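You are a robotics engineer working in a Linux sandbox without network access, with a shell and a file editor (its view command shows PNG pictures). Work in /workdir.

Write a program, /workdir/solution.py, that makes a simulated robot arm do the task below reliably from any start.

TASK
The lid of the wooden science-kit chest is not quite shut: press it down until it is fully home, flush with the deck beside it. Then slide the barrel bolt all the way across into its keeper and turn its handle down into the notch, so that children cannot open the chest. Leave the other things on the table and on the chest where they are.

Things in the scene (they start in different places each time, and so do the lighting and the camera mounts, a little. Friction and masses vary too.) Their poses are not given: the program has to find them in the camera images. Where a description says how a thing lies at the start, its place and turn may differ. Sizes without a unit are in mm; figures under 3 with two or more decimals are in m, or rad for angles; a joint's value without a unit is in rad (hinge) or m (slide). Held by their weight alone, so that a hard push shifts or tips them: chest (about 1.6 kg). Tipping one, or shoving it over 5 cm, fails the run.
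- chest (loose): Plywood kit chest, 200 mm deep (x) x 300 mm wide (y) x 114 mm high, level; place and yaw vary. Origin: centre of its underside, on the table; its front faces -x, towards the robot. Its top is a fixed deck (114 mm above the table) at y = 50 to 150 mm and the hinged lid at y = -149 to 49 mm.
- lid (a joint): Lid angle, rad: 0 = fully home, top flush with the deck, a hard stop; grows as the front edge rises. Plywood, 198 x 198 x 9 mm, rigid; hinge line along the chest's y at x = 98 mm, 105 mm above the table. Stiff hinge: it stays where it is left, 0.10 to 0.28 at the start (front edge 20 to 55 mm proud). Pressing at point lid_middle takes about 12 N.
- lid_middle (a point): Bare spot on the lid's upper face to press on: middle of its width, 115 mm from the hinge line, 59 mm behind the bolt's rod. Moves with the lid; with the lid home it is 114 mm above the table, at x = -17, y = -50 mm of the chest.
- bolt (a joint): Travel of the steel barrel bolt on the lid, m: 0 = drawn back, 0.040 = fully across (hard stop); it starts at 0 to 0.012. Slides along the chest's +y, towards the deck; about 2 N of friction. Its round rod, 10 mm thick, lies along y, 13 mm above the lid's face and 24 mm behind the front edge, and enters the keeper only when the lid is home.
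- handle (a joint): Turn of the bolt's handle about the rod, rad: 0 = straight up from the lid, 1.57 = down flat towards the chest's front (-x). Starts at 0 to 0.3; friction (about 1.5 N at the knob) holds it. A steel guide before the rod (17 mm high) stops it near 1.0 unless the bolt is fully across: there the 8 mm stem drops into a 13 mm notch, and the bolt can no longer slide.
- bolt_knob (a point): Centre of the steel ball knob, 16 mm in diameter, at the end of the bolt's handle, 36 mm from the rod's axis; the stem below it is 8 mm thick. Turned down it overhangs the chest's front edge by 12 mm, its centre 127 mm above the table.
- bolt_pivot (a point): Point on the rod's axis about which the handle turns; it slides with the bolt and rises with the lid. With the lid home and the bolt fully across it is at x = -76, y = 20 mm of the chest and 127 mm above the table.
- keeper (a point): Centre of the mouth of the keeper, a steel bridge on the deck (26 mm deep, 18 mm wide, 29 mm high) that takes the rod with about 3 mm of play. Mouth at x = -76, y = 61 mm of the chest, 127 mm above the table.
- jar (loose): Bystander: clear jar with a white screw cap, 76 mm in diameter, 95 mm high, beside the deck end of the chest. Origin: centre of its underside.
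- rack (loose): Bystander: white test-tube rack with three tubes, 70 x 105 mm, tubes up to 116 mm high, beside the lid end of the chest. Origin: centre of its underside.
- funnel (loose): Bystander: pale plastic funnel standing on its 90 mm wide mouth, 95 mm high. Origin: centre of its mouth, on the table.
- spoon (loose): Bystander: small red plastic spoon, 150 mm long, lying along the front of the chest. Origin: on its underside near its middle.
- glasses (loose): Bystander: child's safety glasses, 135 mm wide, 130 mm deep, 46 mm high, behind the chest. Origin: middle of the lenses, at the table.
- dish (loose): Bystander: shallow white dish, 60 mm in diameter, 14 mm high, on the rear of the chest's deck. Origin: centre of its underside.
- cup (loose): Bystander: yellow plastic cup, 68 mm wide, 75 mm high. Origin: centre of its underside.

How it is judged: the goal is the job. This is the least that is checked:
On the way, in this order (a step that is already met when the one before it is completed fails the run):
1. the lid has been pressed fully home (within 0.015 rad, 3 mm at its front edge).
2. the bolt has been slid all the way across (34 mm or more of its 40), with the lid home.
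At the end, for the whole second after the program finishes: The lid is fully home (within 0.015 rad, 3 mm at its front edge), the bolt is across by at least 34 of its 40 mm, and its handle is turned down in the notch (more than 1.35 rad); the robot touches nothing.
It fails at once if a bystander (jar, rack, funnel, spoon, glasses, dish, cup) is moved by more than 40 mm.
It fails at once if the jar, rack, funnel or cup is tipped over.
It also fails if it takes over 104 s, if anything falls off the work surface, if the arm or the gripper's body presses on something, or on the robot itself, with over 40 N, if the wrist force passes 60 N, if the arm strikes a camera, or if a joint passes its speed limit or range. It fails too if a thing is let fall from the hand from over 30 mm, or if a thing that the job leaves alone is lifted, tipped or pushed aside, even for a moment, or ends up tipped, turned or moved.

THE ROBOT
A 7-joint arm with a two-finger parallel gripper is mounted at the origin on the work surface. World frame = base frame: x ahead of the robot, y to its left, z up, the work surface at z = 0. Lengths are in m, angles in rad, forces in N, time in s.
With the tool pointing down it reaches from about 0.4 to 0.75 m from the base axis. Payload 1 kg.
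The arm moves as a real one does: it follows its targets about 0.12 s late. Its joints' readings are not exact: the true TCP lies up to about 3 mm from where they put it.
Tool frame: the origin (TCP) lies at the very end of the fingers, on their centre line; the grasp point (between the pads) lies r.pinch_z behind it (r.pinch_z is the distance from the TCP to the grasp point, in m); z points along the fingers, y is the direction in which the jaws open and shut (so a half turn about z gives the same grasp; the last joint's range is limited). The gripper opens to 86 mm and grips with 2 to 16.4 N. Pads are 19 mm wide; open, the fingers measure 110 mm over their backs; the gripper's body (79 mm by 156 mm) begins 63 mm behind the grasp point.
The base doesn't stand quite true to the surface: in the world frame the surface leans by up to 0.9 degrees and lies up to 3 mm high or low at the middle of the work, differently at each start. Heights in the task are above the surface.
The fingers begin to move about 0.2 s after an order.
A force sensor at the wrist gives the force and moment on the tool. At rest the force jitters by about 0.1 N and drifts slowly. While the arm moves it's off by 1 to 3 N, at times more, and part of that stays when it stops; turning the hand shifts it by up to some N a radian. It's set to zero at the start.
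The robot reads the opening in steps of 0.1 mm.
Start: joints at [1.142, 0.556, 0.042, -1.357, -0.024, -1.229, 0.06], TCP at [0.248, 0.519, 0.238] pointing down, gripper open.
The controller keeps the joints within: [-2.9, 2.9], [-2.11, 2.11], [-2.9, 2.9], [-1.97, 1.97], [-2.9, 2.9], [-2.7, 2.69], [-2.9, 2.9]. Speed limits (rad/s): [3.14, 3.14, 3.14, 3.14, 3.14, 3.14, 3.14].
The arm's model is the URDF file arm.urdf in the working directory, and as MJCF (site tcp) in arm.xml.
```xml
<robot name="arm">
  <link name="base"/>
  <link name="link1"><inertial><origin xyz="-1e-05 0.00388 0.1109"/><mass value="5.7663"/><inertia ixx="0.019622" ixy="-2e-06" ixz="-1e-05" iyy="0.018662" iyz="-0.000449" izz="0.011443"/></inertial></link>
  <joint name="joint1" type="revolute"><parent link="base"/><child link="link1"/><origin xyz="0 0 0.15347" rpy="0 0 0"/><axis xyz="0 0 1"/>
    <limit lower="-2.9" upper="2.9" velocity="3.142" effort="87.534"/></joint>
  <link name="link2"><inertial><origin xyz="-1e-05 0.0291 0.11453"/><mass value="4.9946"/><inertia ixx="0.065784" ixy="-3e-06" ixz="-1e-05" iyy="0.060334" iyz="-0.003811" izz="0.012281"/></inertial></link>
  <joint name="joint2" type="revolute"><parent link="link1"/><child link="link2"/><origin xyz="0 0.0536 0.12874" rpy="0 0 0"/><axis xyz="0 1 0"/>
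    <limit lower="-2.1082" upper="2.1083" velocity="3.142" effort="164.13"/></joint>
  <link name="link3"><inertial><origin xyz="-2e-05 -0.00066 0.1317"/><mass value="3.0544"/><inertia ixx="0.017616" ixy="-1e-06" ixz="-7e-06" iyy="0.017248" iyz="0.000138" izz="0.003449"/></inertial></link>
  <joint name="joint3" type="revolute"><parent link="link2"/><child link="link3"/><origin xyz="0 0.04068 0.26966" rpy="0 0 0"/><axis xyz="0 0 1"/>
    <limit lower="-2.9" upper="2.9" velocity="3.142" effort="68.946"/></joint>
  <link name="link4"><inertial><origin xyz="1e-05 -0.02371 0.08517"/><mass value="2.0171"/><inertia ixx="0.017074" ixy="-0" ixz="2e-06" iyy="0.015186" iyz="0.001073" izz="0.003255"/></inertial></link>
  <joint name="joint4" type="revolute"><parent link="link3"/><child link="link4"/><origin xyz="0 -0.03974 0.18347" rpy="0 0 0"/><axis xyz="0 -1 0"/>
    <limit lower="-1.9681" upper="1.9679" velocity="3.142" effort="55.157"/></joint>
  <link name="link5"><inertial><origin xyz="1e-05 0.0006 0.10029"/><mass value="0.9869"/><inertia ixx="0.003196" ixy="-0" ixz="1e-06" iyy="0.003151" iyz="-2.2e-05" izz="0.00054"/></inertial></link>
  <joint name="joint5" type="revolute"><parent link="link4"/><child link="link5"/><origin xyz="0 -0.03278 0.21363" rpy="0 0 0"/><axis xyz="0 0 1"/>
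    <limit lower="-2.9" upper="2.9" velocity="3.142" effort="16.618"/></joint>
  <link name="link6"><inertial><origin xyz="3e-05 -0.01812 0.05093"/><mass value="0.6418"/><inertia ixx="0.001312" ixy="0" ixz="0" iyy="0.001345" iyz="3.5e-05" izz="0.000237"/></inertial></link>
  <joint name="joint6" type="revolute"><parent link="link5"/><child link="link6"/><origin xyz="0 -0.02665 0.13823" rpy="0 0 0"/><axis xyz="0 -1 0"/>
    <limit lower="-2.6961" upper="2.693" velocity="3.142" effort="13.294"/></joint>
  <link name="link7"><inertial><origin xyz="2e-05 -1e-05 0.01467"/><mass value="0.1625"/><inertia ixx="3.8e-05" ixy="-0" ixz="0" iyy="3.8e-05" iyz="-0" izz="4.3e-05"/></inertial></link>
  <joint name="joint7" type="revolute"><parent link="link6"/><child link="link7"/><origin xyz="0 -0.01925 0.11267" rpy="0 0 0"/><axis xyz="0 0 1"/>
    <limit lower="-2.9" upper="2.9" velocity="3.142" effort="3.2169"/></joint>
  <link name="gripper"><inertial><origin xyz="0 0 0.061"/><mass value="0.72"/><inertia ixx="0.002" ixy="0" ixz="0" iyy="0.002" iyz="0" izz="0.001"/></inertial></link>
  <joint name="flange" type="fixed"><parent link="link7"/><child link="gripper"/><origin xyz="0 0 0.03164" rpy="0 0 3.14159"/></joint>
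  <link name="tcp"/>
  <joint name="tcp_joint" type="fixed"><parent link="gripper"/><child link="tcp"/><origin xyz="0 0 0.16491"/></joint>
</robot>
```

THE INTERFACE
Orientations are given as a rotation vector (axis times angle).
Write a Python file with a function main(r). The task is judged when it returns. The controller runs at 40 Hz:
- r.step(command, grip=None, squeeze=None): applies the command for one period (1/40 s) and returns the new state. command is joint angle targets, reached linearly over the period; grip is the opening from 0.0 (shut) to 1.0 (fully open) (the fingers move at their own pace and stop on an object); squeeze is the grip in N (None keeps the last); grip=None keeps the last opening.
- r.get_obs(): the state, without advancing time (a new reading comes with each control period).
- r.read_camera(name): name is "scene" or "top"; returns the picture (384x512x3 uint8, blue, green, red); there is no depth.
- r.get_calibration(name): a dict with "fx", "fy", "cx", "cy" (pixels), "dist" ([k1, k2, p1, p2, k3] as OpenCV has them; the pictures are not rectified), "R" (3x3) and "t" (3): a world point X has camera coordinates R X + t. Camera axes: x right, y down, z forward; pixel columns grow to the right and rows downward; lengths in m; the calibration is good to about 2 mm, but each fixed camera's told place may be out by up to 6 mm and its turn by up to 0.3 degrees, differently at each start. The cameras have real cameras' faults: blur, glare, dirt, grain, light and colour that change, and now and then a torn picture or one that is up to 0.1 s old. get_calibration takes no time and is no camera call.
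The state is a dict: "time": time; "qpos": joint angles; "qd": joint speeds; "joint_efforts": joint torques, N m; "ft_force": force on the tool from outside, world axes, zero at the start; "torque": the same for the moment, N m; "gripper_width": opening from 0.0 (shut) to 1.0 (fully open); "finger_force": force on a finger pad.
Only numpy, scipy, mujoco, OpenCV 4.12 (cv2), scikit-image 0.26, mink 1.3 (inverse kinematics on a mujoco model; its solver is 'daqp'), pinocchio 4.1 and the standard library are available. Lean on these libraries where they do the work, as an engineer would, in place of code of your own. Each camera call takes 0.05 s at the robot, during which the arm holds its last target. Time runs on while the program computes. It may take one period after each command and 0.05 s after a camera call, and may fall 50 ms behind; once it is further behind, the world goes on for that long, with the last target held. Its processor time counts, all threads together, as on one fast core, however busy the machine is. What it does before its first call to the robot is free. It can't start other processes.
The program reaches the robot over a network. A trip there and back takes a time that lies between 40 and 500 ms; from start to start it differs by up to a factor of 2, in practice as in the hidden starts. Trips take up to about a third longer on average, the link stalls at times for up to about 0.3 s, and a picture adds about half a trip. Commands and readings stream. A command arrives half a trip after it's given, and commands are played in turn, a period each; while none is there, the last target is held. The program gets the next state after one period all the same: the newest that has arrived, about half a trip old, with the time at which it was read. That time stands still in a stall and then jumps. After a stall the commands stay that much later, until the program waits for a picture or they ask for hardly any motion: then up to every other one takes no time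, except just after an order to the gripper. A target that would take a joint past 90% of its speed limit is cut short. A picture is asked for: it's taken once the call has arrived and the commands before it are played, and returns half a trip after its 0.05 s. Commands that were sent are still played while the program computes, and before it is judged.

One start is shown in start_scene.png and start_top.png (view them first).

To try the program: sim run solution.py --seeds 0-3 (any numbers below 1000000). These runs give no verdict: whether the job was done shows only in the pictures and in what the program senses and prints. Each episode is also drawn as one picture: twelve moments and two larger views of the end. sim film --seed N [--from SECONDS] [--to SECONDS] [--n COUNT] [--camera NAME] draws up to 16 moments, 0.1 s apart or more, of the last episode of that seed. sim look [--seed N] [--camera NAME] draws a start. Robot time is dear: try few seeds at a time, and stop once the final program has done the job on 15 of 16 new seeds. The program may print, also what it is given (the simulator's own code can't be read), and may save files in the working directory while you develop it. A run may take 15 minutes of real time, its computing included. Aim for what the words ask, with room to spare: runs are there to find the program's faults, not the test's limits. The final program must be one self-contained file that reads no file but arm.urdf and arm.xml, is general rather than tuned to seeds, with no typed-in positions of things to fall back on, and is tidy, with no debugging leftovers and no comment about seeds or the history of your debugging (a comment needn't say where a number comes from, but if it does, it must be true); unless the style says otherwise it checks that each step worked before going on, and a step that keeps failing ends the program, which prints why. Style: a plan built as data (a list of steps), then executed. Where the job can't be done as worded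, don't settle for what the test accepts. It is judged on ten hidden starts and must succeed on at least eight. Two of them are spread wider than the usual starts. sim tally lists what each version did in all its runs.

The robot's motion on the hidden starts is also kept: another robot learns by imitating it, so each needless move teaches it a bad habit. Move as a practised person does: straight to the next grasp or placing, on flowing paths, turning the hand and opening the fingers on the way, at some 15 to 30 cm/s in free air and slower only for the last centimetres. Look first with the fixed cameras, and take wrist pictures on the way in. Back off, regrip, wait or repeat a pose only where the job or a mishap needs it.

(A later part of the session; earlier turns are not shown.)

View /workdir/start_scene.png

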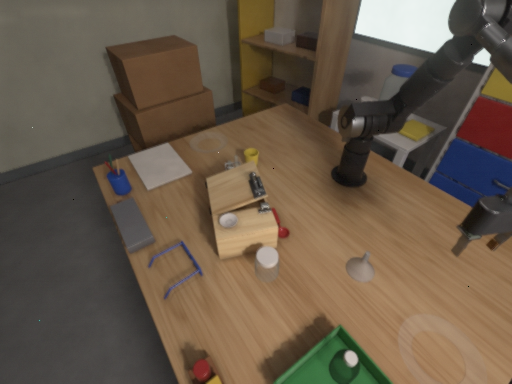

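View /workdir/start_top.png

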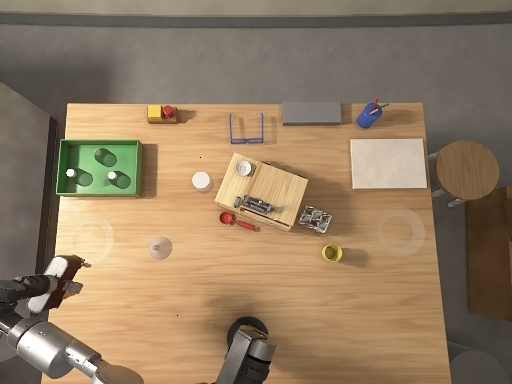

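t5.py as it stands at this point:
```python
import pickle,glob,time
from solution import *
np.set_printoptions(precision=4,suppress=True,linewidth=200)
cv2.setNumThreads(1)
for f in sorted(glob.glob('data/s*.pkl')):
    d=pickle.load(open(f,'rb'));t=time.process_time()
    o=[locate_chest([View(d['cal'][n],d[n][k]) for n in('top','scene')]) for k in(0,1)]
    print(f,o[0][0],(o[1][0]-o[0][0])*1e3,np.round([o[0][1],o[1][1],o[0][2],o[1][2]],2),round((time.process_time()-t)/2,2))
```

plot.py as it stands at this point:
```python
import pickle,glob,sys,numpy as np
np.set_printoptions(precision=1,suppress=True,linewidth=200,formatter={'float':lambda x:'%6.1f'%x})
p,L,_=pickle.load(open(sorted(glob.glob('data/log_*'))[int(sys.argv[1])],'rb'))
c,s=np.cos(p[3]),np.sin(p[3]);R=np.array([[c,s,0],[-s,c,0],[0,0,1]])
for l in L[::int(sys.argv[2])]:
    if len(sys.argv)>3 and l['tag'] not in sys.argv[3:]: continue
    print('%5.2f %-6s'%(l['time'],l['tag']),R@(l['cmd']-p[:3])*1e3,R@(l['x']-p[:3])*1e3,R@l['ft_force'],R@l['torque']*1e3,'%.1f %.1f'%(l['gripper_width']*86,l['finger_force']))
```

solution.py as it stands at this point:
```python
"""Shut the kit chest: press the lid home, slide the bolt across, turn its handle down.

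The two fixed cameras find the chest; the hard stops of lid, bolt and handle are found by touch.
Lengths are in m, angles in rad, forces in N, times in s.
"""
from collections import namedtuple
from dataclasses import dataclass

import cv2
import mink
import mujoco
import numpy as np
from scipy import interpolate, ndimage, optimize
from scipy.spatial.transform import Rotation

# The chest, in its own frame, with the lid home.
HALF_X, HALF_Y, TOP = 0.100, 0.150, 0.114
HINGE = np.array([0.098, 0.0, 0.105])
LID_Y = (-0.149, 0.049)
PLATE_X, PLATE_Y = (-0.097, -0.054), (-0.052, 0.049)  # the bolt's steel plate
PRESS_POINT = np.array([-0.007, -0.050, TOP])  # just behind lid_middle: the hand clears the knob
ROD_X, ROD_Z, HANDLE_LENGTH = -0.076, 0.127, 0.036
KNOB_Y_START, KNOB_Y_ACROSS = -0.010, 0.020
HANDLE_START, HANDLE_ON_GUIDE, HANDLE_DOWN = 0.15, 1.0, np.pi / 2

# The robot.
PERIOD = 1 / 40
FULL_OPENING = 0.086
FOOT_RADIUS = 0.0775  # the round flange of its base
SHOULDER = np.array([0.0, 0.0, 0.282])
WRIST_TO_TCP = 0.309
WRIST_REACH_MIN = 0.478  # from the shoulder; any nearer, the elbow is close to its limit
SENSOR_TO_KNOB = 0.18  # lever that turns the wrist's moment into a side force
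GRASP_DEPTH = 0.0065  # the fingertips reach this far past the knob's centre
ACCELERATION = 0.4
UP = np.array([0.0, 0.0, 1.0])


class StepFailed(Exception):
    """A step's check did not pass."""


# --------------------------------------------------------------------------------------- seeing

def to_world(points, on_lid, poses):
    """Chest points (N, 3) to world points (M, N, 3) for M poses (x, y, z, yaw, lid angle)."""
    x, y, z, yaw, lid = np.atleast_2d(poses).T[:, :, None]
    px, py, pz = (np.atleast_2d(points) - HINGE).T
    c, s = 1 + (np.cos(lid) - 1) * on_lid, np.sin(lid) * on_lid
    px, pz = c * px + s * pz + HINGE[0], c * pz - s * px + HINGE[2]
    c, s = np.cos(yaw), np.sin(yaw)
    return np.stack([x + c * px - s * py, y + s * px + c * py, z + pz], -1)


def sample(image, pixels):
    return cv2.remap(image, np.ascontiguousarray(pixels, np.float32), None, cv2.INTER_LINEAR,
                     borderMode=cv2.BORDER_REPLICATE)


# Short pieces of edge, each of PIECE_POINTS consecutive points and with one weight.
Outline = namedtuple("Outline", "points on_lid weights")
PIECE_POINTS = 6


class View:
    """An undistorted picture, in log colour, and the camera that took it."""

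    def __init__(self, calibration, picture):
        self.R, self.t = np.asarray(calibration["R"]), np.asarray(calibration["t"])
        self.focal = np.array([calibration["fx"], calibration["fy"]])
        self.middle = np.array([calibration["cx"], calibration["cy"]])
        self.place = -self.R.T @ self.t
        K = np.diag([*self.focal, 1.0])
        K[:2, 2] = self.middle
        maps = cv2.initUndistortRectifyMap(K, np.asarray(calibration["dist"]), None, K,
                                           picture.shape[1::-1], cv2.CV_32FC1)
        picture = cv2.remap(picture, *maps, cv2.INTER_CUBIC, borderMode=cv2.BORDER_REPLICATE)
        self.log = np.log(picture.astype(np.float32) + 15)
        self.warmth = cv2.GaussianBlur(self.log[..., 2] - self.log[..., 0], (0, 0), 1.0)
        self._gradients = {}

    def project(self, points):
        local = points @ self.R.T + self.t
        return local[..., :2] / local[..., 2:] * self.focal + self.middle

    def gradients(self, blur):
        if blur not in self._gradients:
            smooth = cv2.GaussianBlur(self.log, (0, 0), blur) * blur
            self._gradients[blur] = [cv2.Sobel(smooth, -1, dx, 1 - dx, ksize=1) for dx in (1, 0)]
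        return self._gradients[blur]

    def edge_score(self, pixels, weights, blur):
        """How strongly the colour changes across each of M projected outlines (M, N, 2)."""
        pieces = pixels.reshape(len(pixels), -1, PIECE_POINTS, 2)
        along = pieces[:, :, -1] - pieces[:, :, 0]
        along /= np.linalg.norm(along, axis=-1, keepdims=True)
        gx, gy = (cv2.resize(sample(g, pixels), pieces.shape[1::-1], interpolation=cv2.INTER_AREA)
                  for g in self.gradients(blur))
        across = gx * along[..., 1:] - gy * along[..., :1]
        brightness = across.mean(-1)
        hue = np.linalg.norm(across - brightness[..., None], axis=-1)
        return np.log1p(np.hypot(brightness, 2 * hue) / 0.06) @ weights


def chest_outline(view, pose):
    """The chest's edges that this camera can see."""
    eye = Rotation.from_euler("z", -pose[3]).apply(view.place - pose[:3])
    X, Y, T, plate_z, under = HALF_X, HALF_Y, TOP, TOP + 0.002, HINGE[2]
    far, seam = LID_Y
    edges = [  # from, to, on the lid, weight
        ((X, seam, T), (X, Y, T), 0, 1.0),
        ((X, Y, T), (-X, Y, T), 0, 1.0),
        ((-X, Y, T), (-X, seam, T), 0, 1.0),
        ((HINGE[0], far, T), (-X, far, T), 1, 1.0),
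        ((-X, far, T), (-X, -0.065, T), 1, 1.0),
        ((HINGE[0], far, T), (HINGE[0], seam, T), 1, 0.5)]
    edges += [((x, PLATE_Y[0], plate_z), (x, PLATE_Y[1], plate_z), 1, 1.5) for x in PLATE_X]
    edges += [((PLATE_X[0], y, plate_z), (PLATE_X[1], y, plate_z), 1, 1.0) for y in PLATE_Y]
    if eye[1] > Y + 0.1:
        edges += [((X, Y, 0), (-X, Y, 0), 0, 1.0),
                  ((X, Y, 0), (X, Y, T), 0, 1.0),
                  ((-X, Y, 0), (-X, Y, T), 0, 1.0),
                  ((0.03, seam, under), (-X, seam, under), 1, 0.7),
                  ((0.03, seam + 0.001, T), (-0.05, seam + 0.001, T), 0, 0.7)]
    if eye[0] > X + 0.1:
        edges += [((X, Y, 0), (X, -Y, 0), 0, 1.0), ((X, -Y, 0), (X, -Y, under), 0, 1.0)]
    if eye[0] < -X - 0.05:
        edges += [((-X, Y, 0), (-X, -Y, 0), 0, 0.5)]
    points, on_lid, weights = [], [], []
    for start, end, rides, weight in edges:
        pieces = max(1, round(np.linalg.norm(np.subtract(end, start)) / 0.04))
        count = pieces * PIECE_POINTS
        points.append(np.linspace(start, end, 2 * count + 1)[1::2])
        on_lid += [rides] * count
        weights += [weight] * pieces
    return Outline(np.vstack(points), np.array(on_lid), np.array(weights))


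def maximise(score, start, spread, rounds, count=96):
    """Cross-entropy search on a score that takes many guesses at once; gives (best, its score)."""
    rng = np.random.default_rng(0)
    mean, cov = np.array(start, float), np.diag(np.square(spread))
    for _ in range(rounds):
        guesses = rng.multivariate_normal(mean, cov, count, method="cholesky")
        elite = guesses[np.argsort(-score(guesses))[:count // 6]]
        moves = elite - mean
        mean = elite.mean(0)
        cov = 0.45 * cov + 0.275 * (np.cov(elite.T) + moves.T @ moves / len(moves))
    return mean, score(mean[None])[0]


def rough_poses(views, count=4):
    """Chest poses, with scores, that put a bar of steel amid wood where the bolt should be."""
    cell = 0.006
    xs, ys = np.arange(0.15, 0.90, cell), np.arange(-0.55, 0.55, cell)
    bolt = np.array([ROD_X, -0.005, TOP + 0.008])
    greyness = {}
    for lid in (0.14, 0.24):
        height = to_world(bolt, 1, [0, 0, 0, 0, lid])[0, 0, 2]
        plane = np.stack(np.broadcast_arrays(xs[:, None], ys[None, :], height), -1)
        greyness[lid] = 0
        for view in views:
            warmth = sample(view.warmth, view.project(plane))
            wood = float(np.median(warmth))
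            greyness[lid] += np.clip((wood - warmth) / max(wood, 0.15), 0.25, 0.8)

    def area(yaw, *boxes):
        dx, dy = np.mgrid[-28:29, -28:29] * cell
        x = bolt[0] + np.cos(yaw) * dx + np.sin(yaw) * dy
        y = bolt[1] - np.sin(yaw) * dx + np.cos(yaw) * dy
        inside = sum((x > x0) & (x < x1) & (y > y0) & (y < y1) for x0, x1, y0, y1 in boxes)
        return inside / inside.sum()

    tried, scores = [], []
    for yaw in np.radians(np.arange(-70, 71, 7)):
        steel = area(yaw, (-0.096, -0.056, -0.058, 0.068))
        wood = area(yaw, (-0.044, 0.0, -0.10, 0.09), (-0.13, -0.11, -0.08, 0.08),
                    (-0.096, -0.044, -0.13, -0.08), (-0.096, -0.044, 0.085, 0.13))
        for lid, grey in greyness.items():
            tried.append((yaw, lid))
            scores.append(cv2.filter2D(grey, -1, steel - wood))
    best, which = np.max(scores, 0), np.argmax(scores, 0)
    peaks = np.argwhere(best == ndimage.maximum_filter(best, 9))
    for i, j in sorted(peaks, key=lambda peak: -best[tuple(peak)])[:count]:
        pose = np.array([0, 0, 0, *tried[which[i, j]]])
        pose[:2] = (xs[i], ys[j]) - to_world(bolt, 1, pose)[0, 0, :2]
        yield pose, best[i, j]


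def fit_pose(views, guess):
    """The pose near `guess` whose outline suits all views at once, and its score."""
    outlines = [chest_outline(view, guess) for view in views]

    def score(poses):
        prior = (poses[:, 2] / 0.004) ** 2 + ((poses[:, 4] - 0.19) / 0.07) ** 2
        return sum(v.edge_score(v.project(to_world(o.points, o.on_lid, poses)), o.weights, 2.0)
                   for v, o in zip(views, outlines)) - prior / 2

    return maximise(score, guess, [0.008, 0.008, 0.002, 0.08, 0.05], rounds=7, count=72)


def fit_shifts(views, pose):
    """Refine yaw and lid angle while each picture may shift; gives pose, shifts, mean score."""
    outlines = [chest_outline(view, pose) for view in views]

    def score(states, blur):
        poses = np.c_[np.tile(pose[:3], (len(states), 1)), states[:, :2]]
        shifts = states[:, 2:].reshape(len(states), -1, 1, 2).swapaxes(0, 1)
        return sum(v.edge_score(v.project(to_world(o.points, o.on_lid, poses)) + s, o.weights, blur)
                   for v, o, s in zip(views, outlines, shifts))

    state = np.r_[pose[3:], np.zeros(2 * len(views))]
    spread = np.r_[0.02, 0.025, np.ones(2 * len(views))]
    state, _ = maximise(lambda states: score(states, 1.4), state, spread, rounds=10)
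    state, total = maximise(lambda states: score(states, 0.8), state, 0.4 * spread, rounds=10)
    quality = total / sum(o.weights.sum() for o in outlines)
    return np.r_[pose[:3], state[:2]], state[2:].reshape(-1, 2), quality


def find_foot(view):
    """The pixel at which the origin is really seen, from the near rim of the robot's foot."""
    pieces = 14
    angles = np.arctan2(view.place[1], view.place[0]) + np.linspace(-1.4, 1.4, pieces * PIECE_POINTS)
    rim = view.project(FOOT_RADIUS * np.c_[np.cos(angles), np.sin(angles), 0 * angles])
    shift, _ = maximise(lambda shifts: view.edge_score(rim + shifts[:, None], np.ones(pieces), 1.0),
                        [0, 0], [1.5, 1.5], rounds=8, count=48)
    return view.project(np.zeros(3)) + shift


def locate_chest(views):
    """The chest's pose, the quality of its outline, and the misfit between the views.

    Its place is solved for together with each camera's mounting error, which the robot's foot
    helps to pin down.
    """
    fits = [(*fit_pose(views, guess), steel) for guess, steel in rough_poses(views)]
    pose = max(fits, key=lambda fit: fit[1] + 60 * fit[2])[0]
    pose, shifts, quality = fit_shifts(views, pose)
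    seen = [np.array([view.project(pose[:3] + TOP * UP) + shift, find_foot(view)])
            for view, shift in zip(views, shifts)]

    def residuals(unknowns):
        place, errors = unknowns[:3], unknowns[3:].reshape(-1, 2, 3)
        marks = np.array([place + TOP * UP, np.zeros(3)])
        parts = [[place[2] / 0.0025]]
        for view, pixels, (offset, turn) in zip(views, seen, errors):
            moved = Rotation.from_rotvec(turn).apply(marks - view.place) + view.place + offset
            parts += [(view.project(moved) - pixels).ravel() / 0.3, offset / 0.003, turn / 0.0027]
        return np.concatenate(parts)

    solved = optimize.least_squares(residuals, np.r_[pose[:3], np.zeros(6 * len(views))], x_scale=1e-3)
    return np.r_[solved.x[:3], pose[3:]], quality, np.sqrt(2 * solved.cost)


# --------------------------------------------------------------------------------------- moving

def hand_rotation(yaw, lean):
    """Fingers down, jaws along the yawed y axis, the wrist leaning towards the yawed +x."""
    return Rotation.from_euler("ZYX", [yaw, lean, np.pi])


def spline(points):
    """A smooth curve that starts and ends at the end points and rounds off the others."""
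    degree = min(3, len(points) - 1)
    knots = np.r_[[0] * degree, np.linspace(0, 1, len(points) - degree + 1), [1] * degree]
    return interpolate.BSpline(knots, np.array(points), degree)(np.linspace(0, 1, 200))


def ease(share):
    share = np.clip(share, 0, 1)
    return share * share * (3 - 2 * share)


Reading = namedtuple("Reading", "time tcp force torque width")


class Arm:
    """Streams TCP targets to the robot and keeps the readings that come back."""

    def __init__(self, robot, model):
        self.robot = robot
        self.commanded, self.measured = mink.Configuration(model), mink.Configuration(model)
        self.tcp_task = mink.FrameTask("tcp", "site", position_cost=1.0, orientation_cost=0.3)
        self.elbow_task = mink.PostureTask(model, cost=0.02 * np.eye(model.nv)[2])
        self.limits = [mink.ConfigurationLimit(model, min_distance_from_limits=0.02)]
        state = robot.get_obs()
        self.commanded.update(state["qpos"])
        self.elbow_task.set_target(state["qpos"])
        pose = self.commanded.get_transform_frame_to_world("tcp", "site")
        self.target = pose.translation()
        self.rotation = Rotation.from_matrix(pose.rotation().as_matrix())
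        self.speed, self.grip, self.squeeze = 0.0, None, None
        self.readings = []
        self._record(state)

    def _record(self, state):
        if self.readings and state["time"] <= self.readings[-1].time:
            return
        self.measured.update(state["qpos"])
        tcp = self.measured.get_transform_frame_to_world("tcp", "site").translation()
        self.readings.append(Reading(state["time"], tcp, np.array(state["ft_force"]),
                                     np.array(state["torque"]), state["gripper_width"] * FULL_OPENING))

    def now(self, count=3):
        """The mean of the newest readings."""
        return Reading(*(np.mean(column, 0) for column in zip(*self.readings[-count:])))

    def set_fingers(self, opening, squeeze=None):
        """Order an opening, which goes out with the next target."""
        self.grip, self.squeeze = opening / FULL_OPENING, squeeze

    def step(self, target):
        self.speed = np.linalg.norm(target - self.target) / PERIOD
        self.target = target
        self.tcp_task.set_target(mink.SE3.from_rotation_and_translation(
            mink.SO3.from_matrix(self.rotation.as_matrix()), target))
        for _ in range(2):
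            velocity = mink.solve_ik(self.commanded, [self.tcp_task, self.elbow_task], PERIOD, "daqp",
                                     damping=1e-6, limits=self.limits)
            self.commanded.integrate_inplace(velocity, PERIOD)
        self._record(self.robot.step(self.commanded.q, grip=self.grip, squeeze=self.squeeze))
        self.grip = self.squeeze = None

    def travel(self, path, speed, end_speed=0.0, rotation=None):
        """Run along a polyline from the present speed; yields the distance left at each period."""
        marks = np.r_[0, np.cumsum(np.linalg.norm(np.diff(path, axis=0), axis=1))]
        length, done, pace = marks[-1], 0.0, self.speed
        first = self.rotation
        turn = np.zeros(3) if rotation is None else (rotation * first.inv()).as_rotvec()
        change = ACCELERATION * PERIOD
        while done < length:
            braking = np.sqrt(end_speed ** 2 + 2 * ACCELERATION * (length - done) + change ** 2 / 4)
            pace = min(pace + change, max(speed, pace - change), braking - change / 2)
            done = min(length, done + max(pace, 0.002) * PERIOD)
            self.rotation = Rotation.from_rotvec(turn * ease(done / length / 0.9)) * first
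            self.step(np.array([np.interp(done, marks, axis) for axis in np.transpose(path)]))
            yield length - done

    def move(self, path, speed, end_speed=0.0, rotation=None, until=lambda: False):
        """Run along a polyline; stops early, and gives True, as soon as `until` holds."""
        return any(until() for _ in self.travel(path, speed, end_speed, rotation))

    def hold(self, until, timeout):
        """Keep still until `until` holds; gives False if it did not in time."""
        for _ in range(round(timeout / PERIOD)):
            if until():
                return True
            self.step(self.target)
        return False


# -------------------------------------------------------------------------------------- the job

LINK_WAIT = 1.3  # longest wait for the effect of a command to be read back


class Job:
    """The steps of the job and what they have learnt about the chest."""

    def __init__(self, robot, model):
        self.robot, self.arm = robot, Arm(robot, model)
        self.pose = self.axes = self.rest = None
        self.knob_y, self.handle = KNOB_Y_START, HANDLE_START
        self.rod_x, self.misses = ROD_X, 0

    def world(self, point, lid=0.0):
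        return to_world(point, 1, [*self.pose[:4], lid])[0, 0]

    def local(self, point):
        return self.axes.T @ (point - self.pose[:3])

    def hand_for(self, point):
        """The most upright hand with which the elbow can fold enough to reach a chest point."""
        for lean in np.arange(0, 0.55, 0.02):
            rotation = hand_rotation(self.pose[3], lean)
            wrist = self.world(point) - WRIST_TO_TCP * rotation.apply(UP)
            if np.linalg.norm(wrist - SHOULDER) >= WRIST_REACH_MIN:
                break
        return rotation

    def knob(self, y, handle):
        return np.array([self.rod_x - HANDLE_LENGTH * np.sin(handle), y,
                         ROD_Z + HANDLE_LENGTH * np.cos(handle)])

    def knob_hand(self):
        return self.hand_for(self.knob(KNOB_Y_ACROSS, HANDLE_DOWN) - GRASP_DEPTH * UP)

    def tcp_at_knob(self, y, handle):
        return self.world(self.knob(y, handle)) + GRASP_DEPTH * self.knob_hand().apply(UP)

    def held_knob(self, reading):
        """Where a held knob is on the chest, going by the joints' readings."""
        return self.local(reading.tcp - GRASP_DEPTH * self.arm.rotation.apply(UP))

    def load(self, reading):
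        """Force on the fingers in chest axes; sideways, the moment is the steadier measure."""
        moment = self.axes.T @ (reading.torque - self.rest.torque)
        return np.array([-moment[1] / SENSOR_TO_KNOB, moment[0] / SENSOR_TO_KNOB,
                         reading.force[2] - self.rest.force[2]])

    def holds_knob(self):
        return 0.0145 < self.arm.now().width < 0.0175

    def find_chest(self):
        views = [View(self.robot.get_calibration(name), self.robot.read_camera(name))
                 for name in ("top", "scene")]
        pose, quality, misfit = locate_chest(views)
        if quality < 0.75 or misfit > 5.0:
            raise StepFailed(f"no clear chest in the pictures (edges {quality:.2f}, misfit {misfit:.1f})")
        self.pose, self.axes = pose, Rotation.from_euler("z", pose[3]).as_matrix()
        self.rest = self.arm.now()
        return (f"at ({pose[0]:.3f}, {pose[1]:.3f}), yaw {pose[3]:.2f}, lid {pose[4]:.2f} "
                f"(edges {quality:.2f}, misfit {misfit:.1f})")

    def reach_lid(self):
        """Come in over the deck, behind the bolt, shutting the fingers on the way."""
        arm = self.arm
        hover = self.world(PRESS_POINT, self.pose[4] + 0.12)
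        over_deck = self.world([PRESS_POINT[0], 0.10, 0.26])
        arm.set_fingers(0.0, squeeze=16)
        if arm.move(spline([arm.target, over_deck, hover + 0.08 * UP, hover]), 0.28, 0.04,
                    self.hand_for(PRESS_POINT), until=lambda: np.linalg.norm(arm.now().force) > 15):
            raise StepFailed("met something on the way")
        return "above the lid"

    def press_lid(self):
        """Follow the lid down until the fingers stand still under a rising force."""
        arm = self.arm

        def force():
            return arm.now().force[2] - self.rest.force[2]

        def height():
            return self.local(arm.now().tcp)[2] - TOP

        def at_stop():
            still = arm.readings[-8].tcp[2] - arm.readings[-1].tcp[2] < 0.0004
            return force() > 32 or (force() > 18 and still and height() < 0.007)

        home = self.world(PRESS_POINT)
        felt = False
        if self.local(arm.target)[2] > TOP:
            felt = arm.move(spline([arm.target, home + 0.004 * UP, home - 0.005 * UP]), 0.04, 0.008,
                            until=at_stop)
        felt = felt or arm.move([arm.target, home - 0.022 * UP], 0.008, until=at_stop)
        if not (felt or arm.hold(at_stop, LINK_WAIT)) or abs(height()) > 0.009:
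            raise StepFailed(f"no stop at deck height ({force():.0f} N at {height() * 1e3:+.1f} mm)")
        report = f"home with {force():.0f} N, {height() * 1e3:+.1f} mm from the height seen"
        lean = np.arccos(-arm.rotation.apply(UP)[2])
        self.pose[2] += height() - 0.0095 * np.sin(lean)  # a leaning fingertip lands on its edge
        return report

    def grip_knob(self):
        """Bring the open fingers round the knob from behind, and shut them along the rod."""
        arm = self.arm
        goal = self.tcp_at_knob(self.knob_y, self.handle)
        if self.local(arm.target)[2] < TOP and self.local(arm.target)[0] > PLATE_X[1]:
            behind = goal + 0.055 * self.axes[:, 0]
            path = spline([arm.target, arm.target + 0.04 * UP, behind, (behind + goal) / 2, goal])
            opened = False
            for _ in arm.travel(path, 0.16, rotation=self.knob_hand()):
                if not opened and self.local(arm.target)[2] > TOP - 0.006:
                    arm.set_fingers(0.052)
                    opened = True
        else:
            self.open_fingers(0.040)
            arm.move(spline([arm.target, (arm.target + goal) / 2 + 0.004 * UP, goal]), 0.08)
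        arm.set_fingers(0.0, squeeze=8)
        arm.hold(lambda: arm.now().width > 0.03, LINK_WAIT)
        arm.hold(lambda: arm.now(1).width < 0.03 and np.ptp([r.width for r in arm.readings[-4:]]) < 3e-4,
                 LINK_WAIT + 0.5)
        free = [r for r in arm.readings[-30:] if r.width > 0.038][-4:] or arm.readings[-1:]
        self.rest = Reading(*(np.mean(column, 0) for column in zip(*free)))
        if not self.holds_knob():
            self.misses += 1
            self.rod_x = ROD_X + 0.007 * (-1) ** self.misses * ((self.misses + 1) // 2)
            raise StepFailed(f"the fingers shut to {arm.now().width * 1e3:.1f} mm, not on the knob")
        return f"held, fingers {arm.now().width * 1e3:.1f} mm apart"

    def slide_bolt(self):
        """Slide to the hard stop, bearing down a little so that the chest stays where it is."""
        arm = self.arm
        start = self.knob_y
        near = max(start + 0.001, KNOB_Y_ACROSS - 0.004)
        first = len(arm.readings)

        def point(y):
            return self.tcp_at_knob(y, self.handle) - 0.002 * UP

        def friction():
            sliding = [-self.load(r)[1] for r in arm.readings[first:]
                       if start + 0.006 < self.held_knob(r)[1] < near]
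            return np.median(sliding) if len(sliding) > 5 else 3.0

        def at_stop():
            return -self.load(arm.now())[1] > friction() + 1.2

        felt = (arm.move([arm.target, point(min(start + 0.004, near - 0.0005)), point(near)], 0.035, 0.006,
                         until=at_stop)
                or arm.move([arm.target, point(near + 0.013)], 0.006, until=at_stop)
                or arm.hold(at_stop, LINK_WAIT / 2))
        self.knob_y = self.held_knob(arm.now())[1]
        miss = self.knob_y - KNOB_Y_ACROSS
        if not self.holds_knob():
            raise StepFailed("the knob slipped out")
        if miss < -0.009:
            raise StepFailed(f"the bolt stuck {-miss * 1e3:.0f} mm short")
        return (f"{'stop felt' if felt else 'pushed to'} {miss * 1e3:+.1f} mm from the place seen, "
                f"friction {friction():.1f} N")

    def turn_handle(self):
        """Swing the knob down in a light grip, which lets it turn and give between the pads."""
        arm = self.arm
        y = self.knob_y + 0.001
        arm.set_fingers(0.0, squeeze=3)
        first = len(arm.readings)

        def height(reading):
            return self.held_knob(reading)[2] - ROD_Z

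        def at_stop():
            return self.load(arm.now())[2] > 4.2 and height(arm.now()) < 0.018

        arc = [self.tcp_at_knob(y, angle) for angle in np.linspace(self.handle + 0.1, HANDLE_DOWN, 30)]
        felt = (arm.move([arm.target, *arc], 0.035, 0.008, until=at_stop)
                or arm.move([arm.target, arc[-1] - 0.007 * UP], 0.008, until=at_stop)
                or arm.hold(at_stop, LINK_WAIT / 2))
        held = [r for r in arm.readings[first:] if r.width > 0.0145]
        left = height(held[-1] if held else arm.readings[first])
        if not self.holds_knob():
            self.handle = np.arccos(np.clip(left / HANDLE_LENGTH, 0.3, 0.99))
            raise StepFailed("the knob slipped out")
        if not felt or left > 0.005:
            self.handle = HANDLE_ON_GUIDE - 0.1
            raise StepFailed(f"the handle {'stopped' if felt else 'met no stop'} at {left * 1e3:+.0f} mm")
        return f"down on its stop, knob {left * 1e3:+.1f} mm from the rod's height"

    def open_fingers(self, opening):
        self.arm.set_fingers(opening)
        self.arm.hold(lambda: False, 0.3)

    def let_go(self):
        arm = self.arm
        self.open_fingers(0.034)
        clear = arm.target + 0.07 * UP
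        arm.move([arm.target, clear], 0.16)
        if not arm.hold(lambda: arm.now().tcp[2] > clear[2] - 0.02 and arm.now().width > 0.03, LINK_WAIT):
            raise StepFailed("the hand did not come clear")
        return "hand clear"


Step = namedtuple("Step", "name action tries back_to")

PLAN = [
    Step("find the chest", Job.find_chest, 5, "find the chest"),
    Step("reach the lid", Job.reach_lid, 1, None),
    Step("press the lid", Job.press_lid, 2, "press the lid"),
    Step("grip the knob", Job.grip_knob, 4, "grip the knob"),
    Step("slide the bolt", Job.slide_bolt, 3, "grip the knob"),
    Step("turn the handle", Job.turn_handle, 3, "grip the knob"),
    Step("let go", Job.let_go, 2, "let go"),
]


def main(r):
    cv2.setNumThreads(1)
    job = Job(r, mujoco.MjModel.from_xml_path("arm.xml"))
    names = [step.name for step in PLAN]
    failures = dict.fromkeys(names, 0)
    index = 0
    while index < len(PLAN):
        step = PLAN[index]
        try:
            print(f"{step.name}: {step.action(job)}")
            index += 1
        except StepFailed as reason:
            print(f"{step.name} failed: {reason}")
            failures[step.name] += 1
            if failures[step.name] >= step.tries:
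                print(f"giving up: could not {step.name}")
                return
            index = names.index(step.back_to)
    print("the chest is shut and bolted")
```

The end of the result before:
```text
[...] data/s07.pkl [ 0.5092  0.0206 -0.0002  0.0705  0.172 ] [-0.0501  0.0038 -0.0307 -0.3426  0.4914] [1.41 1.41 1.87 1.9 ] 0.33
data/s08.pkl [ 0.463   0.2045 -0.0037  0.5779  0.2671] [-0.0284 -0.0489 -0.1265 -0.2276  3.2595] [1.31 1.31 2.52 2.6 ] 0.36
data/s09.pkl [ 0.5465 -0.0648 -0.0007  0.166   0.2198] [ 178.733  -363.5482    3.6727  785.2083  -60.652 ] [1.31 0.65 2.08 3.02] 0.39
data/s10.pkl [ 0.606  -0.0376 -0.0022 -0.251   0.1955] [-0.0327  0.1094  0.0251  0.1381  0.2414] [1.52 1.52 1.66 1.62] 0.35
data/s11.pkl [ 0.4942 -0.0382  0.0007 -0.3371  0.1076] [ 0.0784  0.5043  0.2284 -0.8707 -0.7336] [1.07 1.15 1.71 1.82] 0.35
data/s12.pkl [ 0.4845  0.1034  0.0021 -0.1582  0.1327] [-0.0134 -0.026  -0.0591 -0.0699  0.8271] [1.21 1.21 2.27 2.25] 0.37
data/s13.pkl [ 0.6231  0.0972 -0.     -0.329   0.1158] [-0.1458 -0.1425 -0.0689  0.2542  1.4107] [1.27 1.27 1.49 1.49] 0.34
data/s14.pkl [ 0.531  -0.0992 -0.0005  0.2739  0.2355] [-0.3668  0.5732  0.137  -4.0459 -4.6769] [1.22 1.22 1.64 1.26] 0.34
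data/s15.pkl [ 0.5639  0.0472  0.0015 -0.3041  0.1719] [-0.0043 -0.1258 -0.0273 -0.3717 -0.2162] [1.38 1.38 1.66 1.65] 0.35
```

```bash
cd /workdir; cat > t6.py <<'E'
import pickle,glob,time
from solution import *
np.set_printoptions(precision=3,suppress=True,linewidth=200)
d=pickle.load(open('data/s09.pkl','rb'))
cv2.imwrite('/tmp/z.png',cv2.vconcat([cv2.hconcat(d['top']),cv2.hconcat(d['scene'])]))
for k in(0,1):
    V=[View(d['cal'][n],d[n][k]) for n in('top','scene')]
    for p,s in rough_poses(V,8): print(k,p,round(s,2))
E
python t6.py
```

View /tmp/z.png

```text
0 [ 0.911 -0.382  0.    -1.222  0.14 ] 0.52
0 [0.675 0.03  0.    0.244 0.14 ] 0.51
0 [ 0.914 -0.109  0.     1.222  0.14 ] 0.51
0 [ 0.556 -0.067  0.     0.244  0.24 ] 0.5
0 [ 0.74  -0.396  0.     0.733  0.14 ] 0.5
0 [ 0.96  -0.063  0.     0.122  0.24 ] 0.49
0 [ 0.536  0.115  0.    -0.611  0.14 ] 0.49
0 [ 0.848  0.463  0.    -0.611  0.14 ] 0.46
1 [ 0.911 -0.376  0.    -1.222  0.14 ] 0.52
1 [0.675 0.024 0.    0.244 0.14 ] 0.52
1 [ 0.914 -0.109  0.     1.222  0.14 ] 0.51
1 [ 0.74  -0.396  0.     0.733  0.14 ] 0.5
1 [ 0.96  -0.081  0.     0.122  0.24 ] 0.49
1 [0.596 0.119 0.    1.222 0.14 ] 0.49
1 [ 0.559 -0.065  0.     0.367  0.24 ] 0.49
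1 [ 0.536  0.115  0.    -0.611  0.14 ] 0.49
```

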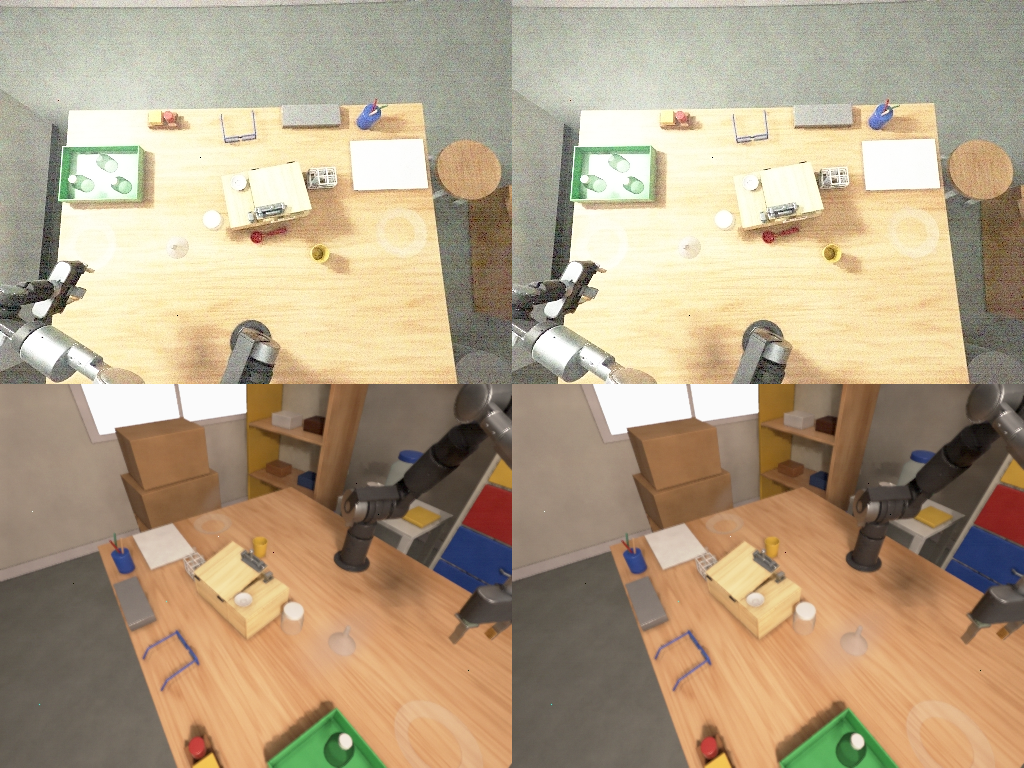

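```bash
cd /workdir; cat > t7.py <<'E'
import pickle,glob,time
from solution import *
np.set_printoptions(precision=2,suppress=True,linewidth=200)
res=pickle.load(open('/tmp/res.pkl','rb'))
rng=np.random.default_rng(0)
def aug(im):
    g=np.exp(rng.uniform(-.35,.35))*np.exp(rng.normal(0,.08,3))
    a=im*g; yy,xx=np.mgrid[:384,:512]
    a=a+rng.uniform(0,70)*np.exp(-((xx-rng.uniform(180,320))**2+(yy-rng.uniform(150,260))**2)/2/60**2)[...,None]
    return (a+rng.normal(0,rng.uniform(0,7),a.shape)).clip(0,255).astype(np.uint8)
cell=.006;xs, ys = np.arange(0.15, 0.90, cell), np.arange(-0.55, 0.55, cell)
bolt = np.array([ROD_X, -0.005, TOP + 0.008])
def area(yaw, *boxes):
    dx, dy = np.mgrid[-28:29, -28:29] * cell
    x = bolt[0] + np.cos(yaw) * dx + np.sin(yaw) * dy
    y = bolt[1] - np.sin(yaw) * dx + np.cos(yaw) * dy
    inside = sum((x > x0) & (x < x1) & (y > y0) & (y < y1) for x0, x1, y0, y1 in boxes)
    return (inside / inside.sum()).astype(np.float32)
K=[(area(yaw, (-0.096, -0.056, -0.058, 0.068)),area(yaw, (-0.044, 0.02, -0.12, 0.09),(-0.096, -0.044, -0.13, -0.08), (-0.096, -0.044, 0.085, 0.13),(-0.13, -0.11, -0.08, 0.08)),area(yaw, (-0.044, 0.02, -0.12, 0.09),(-0.096, -0.044, -0.13, -0.08), (-0.096, -0.044, 0.085, 0.13))) for yaw in np.radians(np.arange(-70, 71, 7))]
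def run(V,p,kr,wi,eps,comb):
    S=[]
    for lid in(.14,.24):
        h=to_world(bolt,1,[0,0,0,0,lid])[0,0,2]
        plane = np.stack(np.broadcast_arrays(xs[:, None], ys[None, :], h), -1)
        F=[sample(v.warmth+kr*cv2.GaussianBlur(v.log[...,2],(0,0),1),v.project(plane)) for v in V]
        for k in K:
            r=[]
            for f in F:
                w=cv2.filter2D(f,-1,k[wi]);var=cv2.filter2D(f*f,-1,k[wi])-w*w
                r.append(np.maximum(0,(w-cv2.filter2D(f,-1,k[0]))/np.sqrt(np.maximum(var,0)+eps**2)))
            S.append(np.sqrt(r[0]*r[1]) if comb else (r[0]+r[1])/2)
    B=np.max(S,0);b=to_world(bolt,1,p)[0,0]
    d=np.hypot(xs[:,None]-b[0],ys[None]-b[1])
    return B[d<.02].max()/B[d>.04].max()
D=[]
for f,(p,sh) in res.items():
    d=pickle.load(open(f,'rb'))
    D.append(([View(d['cal'][n],d[n][0]) for n in('top','scene')],p))
    D.append(([View(d['cal'][n],aug(d[n][1])) for n in('top','scene')],p))
for a in [(0,1,.05,1),(.5,1,.05,1),(1,1,.05,1),(.5,2,.05,1),(.5,2,.1,1),(1,2,.1,1),(.5,2,.05,0)]:
    m=np.array([run(V,p,*a) for V,p in D]);print(a,np.sort(m[::2])[:4],np.sort(m[1::2])[:4],np.median(m))
E
python t7.py
```

```text
(0, 1, 0.05, 1) [0.58 0.88 0.98 1.02] [0.38 0.9  0.93 0.93] 1.2998582
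(0.5, 1, 0.05, 1) [1.08 1.32 1.32 1.32] [0.98 1.08 1.24 1.27] 1.5528511
(1, 1, 0.05, 1) [1.15 1.26 1.28 1.29] [1.14 1.2  1.25 1.27] 1.6138413
(0.5, 2, 0.05, 1) [0.87 0.96 1.   1.18] [0.51 0.99 1.01 1.07] 1.362451
(0.5, 2, 0.1, 1) [0.82 0.87 1.02 1.11] [0.51 0.85 0.89 0.97] 1.3517326
(1, 2, 0.1, 1) [0.82 0.95 1.11 1.24] [0.74 0.96 0.98 1.14] 1.3678372
(0.5, 2, 0.05, 0) [0.54 0.54 0.57 0.71] [0.24 0.51 0.6  0.61] 0.9111903
```

```bash
cd /workdir; python - <<'E'
s=open('solution.py').read()
a=s.index('def rough_poses'); b=s.index('def fit_pose')
s=s[:a]+'''def rough_poses(views, count=5):
    """Chest poses that put the bolt where every view shows a bar of steel amid wood."""
    cell = 0.006
    xs, ys = np.arange(0.15, 0.90, cell), np.arange(-0.55, 0.55, cell)
    bolt = np.array([ROD_X, -0.005, TOP + 0.008])
    plan_views = {}
    for lid in (0.14, 0.24):
        height = to_world(bolt, 1, [0, 0, 0, 0, lid])[0, 0, 2]
        plane = np.stack(np.broadcast_arrays(xs[:, None], ys[None, :], height), -1)
        plan_views[lid] = [sample(view.woodiness, view.project(plane)) for view in views]

    def area(yaw, *boxes):
        dx, dy = np.mgrid[-28:29, -28:29] * cell
        x = bolt[0] + np.cos(yaw) * dx + np.sin(yaw) * dy
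        y = bolt[1] - np.sin(yaw) * dx + np.cos(yaw) * dy
        inside = sum((x > x0) & (x < x1) & (y > y0) & (y < y1) for x0, x1, y0, y1 in boxes)
        return (inside / inside.sum()).astype(np.float32)

    def contrast(image, steel, wood):
        level = cv2.filter2D(image, -1, wood)
        variance = np.maximum(cv2.filter2D(image ** 2, -1, wood) - level ** 2, 0)
        return np.maximum(level - cv2.filter2D(image, -1, steel), 0) / np.sqrt(variance + 0.05 ** 2)

    tried, scores = [], []
    for yaw in np.radians(np.arange(-70, 71, 7)):
        steel = area(yaw, (-0.096, -0.056, -0.058, 0.068))
        wood = area(yaw, (-0.044, 0.02, -0.12, 0.09), (-0.13, -0.11, -0.08, 0.08),
                    (-0.096, -0.044, -0.13, -0.08), (-0.096, -0.044, 0.085, 0.13))
        for lid, images in plan_views.items():
            tried.append((yaw, lid))
            scores.append(np.prod([contrast(image, steel, wood) for image in images], 0))
    best, which = np.max(scores, 0), np.argmax(scores, 0)
    peaks = np.argwhere(best == ndimage.maximum_filter(best, 9))
    for i, j in sorted(peaks, key=lambda peak: -best[tuple(peak)])[:count]:
        pose = np.array([0, 0, 0, *tried[which[i, j]]])
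        pose[:2] = (xs[i], ys[j]) - to_world(bolt, 1, pose)[0, 0, :2]
        yield pose


'''+s[b:]
s=s.replace('''        self.warmth = cv2.GaussianBlur(self.log[..., 2] - self.log[..., 0], (0, 0), 1.0)
''','''        # Wood is both brighter and redder than steel.
        self.woodiness = cv2.GaussianBlur(2 * self.log[..., 2] - self.log[..., 0], (0, 0), 1.0)
''')
s=s.replace('''    fits = [(*fit_pose(views, guess), steel) for guess, steel in rough_poses(views)]
    pose = max(fits, key=lambda fit: fit[1] + 60 * fit[2])[0]
''','''    pose, _ = max((fit_pose(views, guess) for guess in rough_poses(views)), key=lambda fit: fit[1])
''')
open('solution.py','w').write(s)
E
cat > t8.py <<'E'
import pickle,glob,time
from solution import *
np.set_printoptions(precision=1,suppress=True,linewidth=200)
cv2.setNumThreads(1)
rng=np.random.default_rng(1)
def aug(im):
    g=np.exp(rng.uniform(-.35,.35))*np.exp(rng.normal(0,.08,3))
    a=im*g; yy,xx=np.mgrid[:384,:512]
    a=a+rng.uniform(0,70)*np.exp(-((xx-rng.uniform(180,320))**2+(yy-rng.uniform(150,260))**2)/2/60**2)[...,None]
    return (a+rng.normal(0,rng.uniform(0,7),a.shape)).clip(0,255).astype(np.uint8)
for f in sorted(glob.glob('data/s*.pkl')):
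    d=pickle.load(open(f,'rb'));t=time.process_time()
    o=[locate_chest([View(d['cal'][n],d[n][k] if k<2 else aug(d[n][k%2])) for n in('top','scene')]) for k in range(7)]
    P=np.array([x[0] for x in o])
    print(f,np.abs(P-P[0]).max(0)*1e3,'q %.2f mis %.1f'%(min(x[1] for x in o),max(x[2] for x in o)),round((time.process_time()-t)/7,2))
E
OMP_NUM_THREADS=1 python t8.py; cat solution.py wrap_tail.py > dev.py; sim run dev.py --seeds 4-5
```

```text
data/s00.pkl [ 0.3  0.3  0.4  1.  12. ] q 1.22 mis 2.6 0.7
data/s01.pkl [0.3 0.6 0.4 2.2 6.7] q 0.90 mis 2.3 0.74
data/s02.pkl [0.5 0.3 0.3 0.9 6.9] q 1.28 mis 2.2 0.74
data/s03.pkl [0.5 0.8 0.6 3.7 5.6] q 1.12 mis 2.3 0.73
data/s04.pkl [ 0.5  1.8  1.6  6.  34. ] q 1.38 mis 3.1 0.66
data/s05.pkl [0.1 0.1 0.3 2.3 5.1] q 1.02 mis 1.6 0.66
data/s06.pkl [ 0.2  0.3  0.4  3.2 13.7] q 1.07 mis 3.1 0.74
data/s07.pkl [0.1 0.3 0.3 0.7 3.1] q 1.20 mis 1.9 0.72
data/s08.pkl [485.4 501.6   8.5 647.1  25.2] q 0.91 mis 4.7 0.7
data/s09.pkl [11.2  6.2  6.5  2.8 12.4] q 0.98 mis 6.3 0.73
data/s10.pkl [0.  0.2 0.4 2.4 4.3] q 1.38 mis 1.7 0.74
data/s11.pkl [ 0.3  0.9  0.6  2.6 11.8] q 0.93 mis 2.0 0.74
data/s12.pkl [ 0.5  1.2  1.6  2.9 49.4] q 0.97 mis 2.9 0.73
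data/s13.pkl [ 0.4  0.8  0.5  0.8 40.5] q 1.16 mis 1.6 0.73
data/s14.pkl [ 1.1  0.7  1.4  7.9 23.9] q 1.13 mis 1.7 0.73
data/s15.pkl [0.2 0.1 0.2 0.5 3. ] q 1.25 mis 1.8 0.73
seed 4: ran (16.47 s, 0.57 s of it while the program computed)
  peaks (forces smoothed over 0.04 s; joint_speed as a share of its limit): {'wrist_N': 43.03, 'joint_speed': 0.18}
  printed:
    find the chest: at (0.611, -0.065), yaw -0.17, lid 0.22 (edges 1.52, misfit 3.0)
    reach the lid: above the lid
    press the lid: home with 28 N, +6.3 mm from the height seen
    grip the knob: held, fingers 15.2 mm apart
    slide the bolt: stop felt -0.7 mm from the place seen, friction 2.3 N
    turn the handle: down on its stop, knob -2.9 mm from the rod's height
    let go: hand clear
    the chest is shut and bolted
seed 5: ran (15.62 s, 0.65 s of it while the program computed)
  peaks (forces smoothed over 0.04 s; joint_speed as a share of its limit): {'wrist_N': 44.3, 'joint_speed': 0.17}
  printed:
    find the chest: at (0.523, 0.103), yaw -0.04, lid 0.12 (edges 1.22, misfit 1.6)
    reach the lid: above the lid
    press the lid: home with 30 N, +2.5 mm from the height seen
    grip the knob: held, fingers 15.2 mm apart
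    slide the bolt: stop felt -1.6 mm from the place seen, friction 2.2 N
    turn the handle: down on its stop, knob -6.0 mm from the rod's height
    let go: hand clear
    the chest is shut and bolted
seed 4 drawn, picture: /workdir/pics/film_19_4.png
seed 5 drawn, picture: /workdir/pics/film_19_5.png
2 run
```

```bash
cd /workdir; cat > plot.py <<'E'
import pickle,glob,sys,numpy as np,cv2
from solution import *
def chart(f):
    p,L,pics=pickle.load(open(f,'rb'))
    c,s=np.cos(p[3]),np.sin(p[3]);R=np.array([[c,s,0],[-s,c,0],[0,0,1]])
    i0=next(i for i,l in enumerate(L) if l['tag']=='press')-10;L=L[i0:]
    g=lambda k:np.array([l[k] for l in L])
    C=(g('cmd')-p[:3])@R.T*1e3;X=(g('x')-p[:3])@R.T*1e3;F=g('ft_force');T=g('torque')@R.T/.18
    W=900;rows=[]
    def pan(ser,lo,hi,step,H=170):
        im=np.full((H,W,3),255,np.uint8);Y=lambda v:((hi-np.asarray(v))/(hi-lo)*H).astype(int)
        for v in np.arange(np.ceil(lo/step)*step,hi,step):
            cv2.line(im,(0,int(Y(v))),(W,int(Y(v))),(220,220,220));cv2.putText(im,'%d'%v,(0,int(Y(v))),0,.35,(0,0,0))
        x=(np.arange(len(L))*W/len(L)).astype(int)
        for i in range(1,len(L)):
            if L[i]['tag']!=L[i-1]['tag']: cv2.line(im,(x[i],0),(x[i],H),(150,150,150));cv2.putText(im,L[i]['tag']+' %.1f'%L[i]['time'],(x[i],10),0,.4,(0,0,0))
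        for v,col in ser: cv2.polylines(im,[np.c_[x,Y(v)].astype(np.int32)],False,col,1,cv2.LINE_AA)
        im[-1]=0;rows.append(im)
    pan([(C[:,0],(180,180,255)),(X[:,0],(0,0,255))],-120,0,20,140)
    pan([(C[:,1],(150,230,150)),(X[:,1],(0,140,0)),(g('gripper_width')*86,(0,0,0))],-20,35,5,220)
    pan([(C[:,2],(255,190,190)),(X[:,2],(255,0,0))],100,165,10,200)
    pan([(F[:,2],(255,0,0))],0,50,10,100)
    pan([(-T[:,1],(0,0,255)),(T[:,0],(0,140,0)),(F[:,2],(255,0,0))],-9,9,2,230)
    return cv2.vconcat(rows)
fs=sorted(glob.glob('data/log_*'))
ims=[chart(fs[int(a)]) for a in sys.argv[1:]]
cv2.imwrite('/tmp/p.png',cv2.vconcat([cv2.hconcat(ims[i:i+2]) for i in range(0,len(ims),2)]))
E
python plot.py -2 -1
```

View /tmp/p.png

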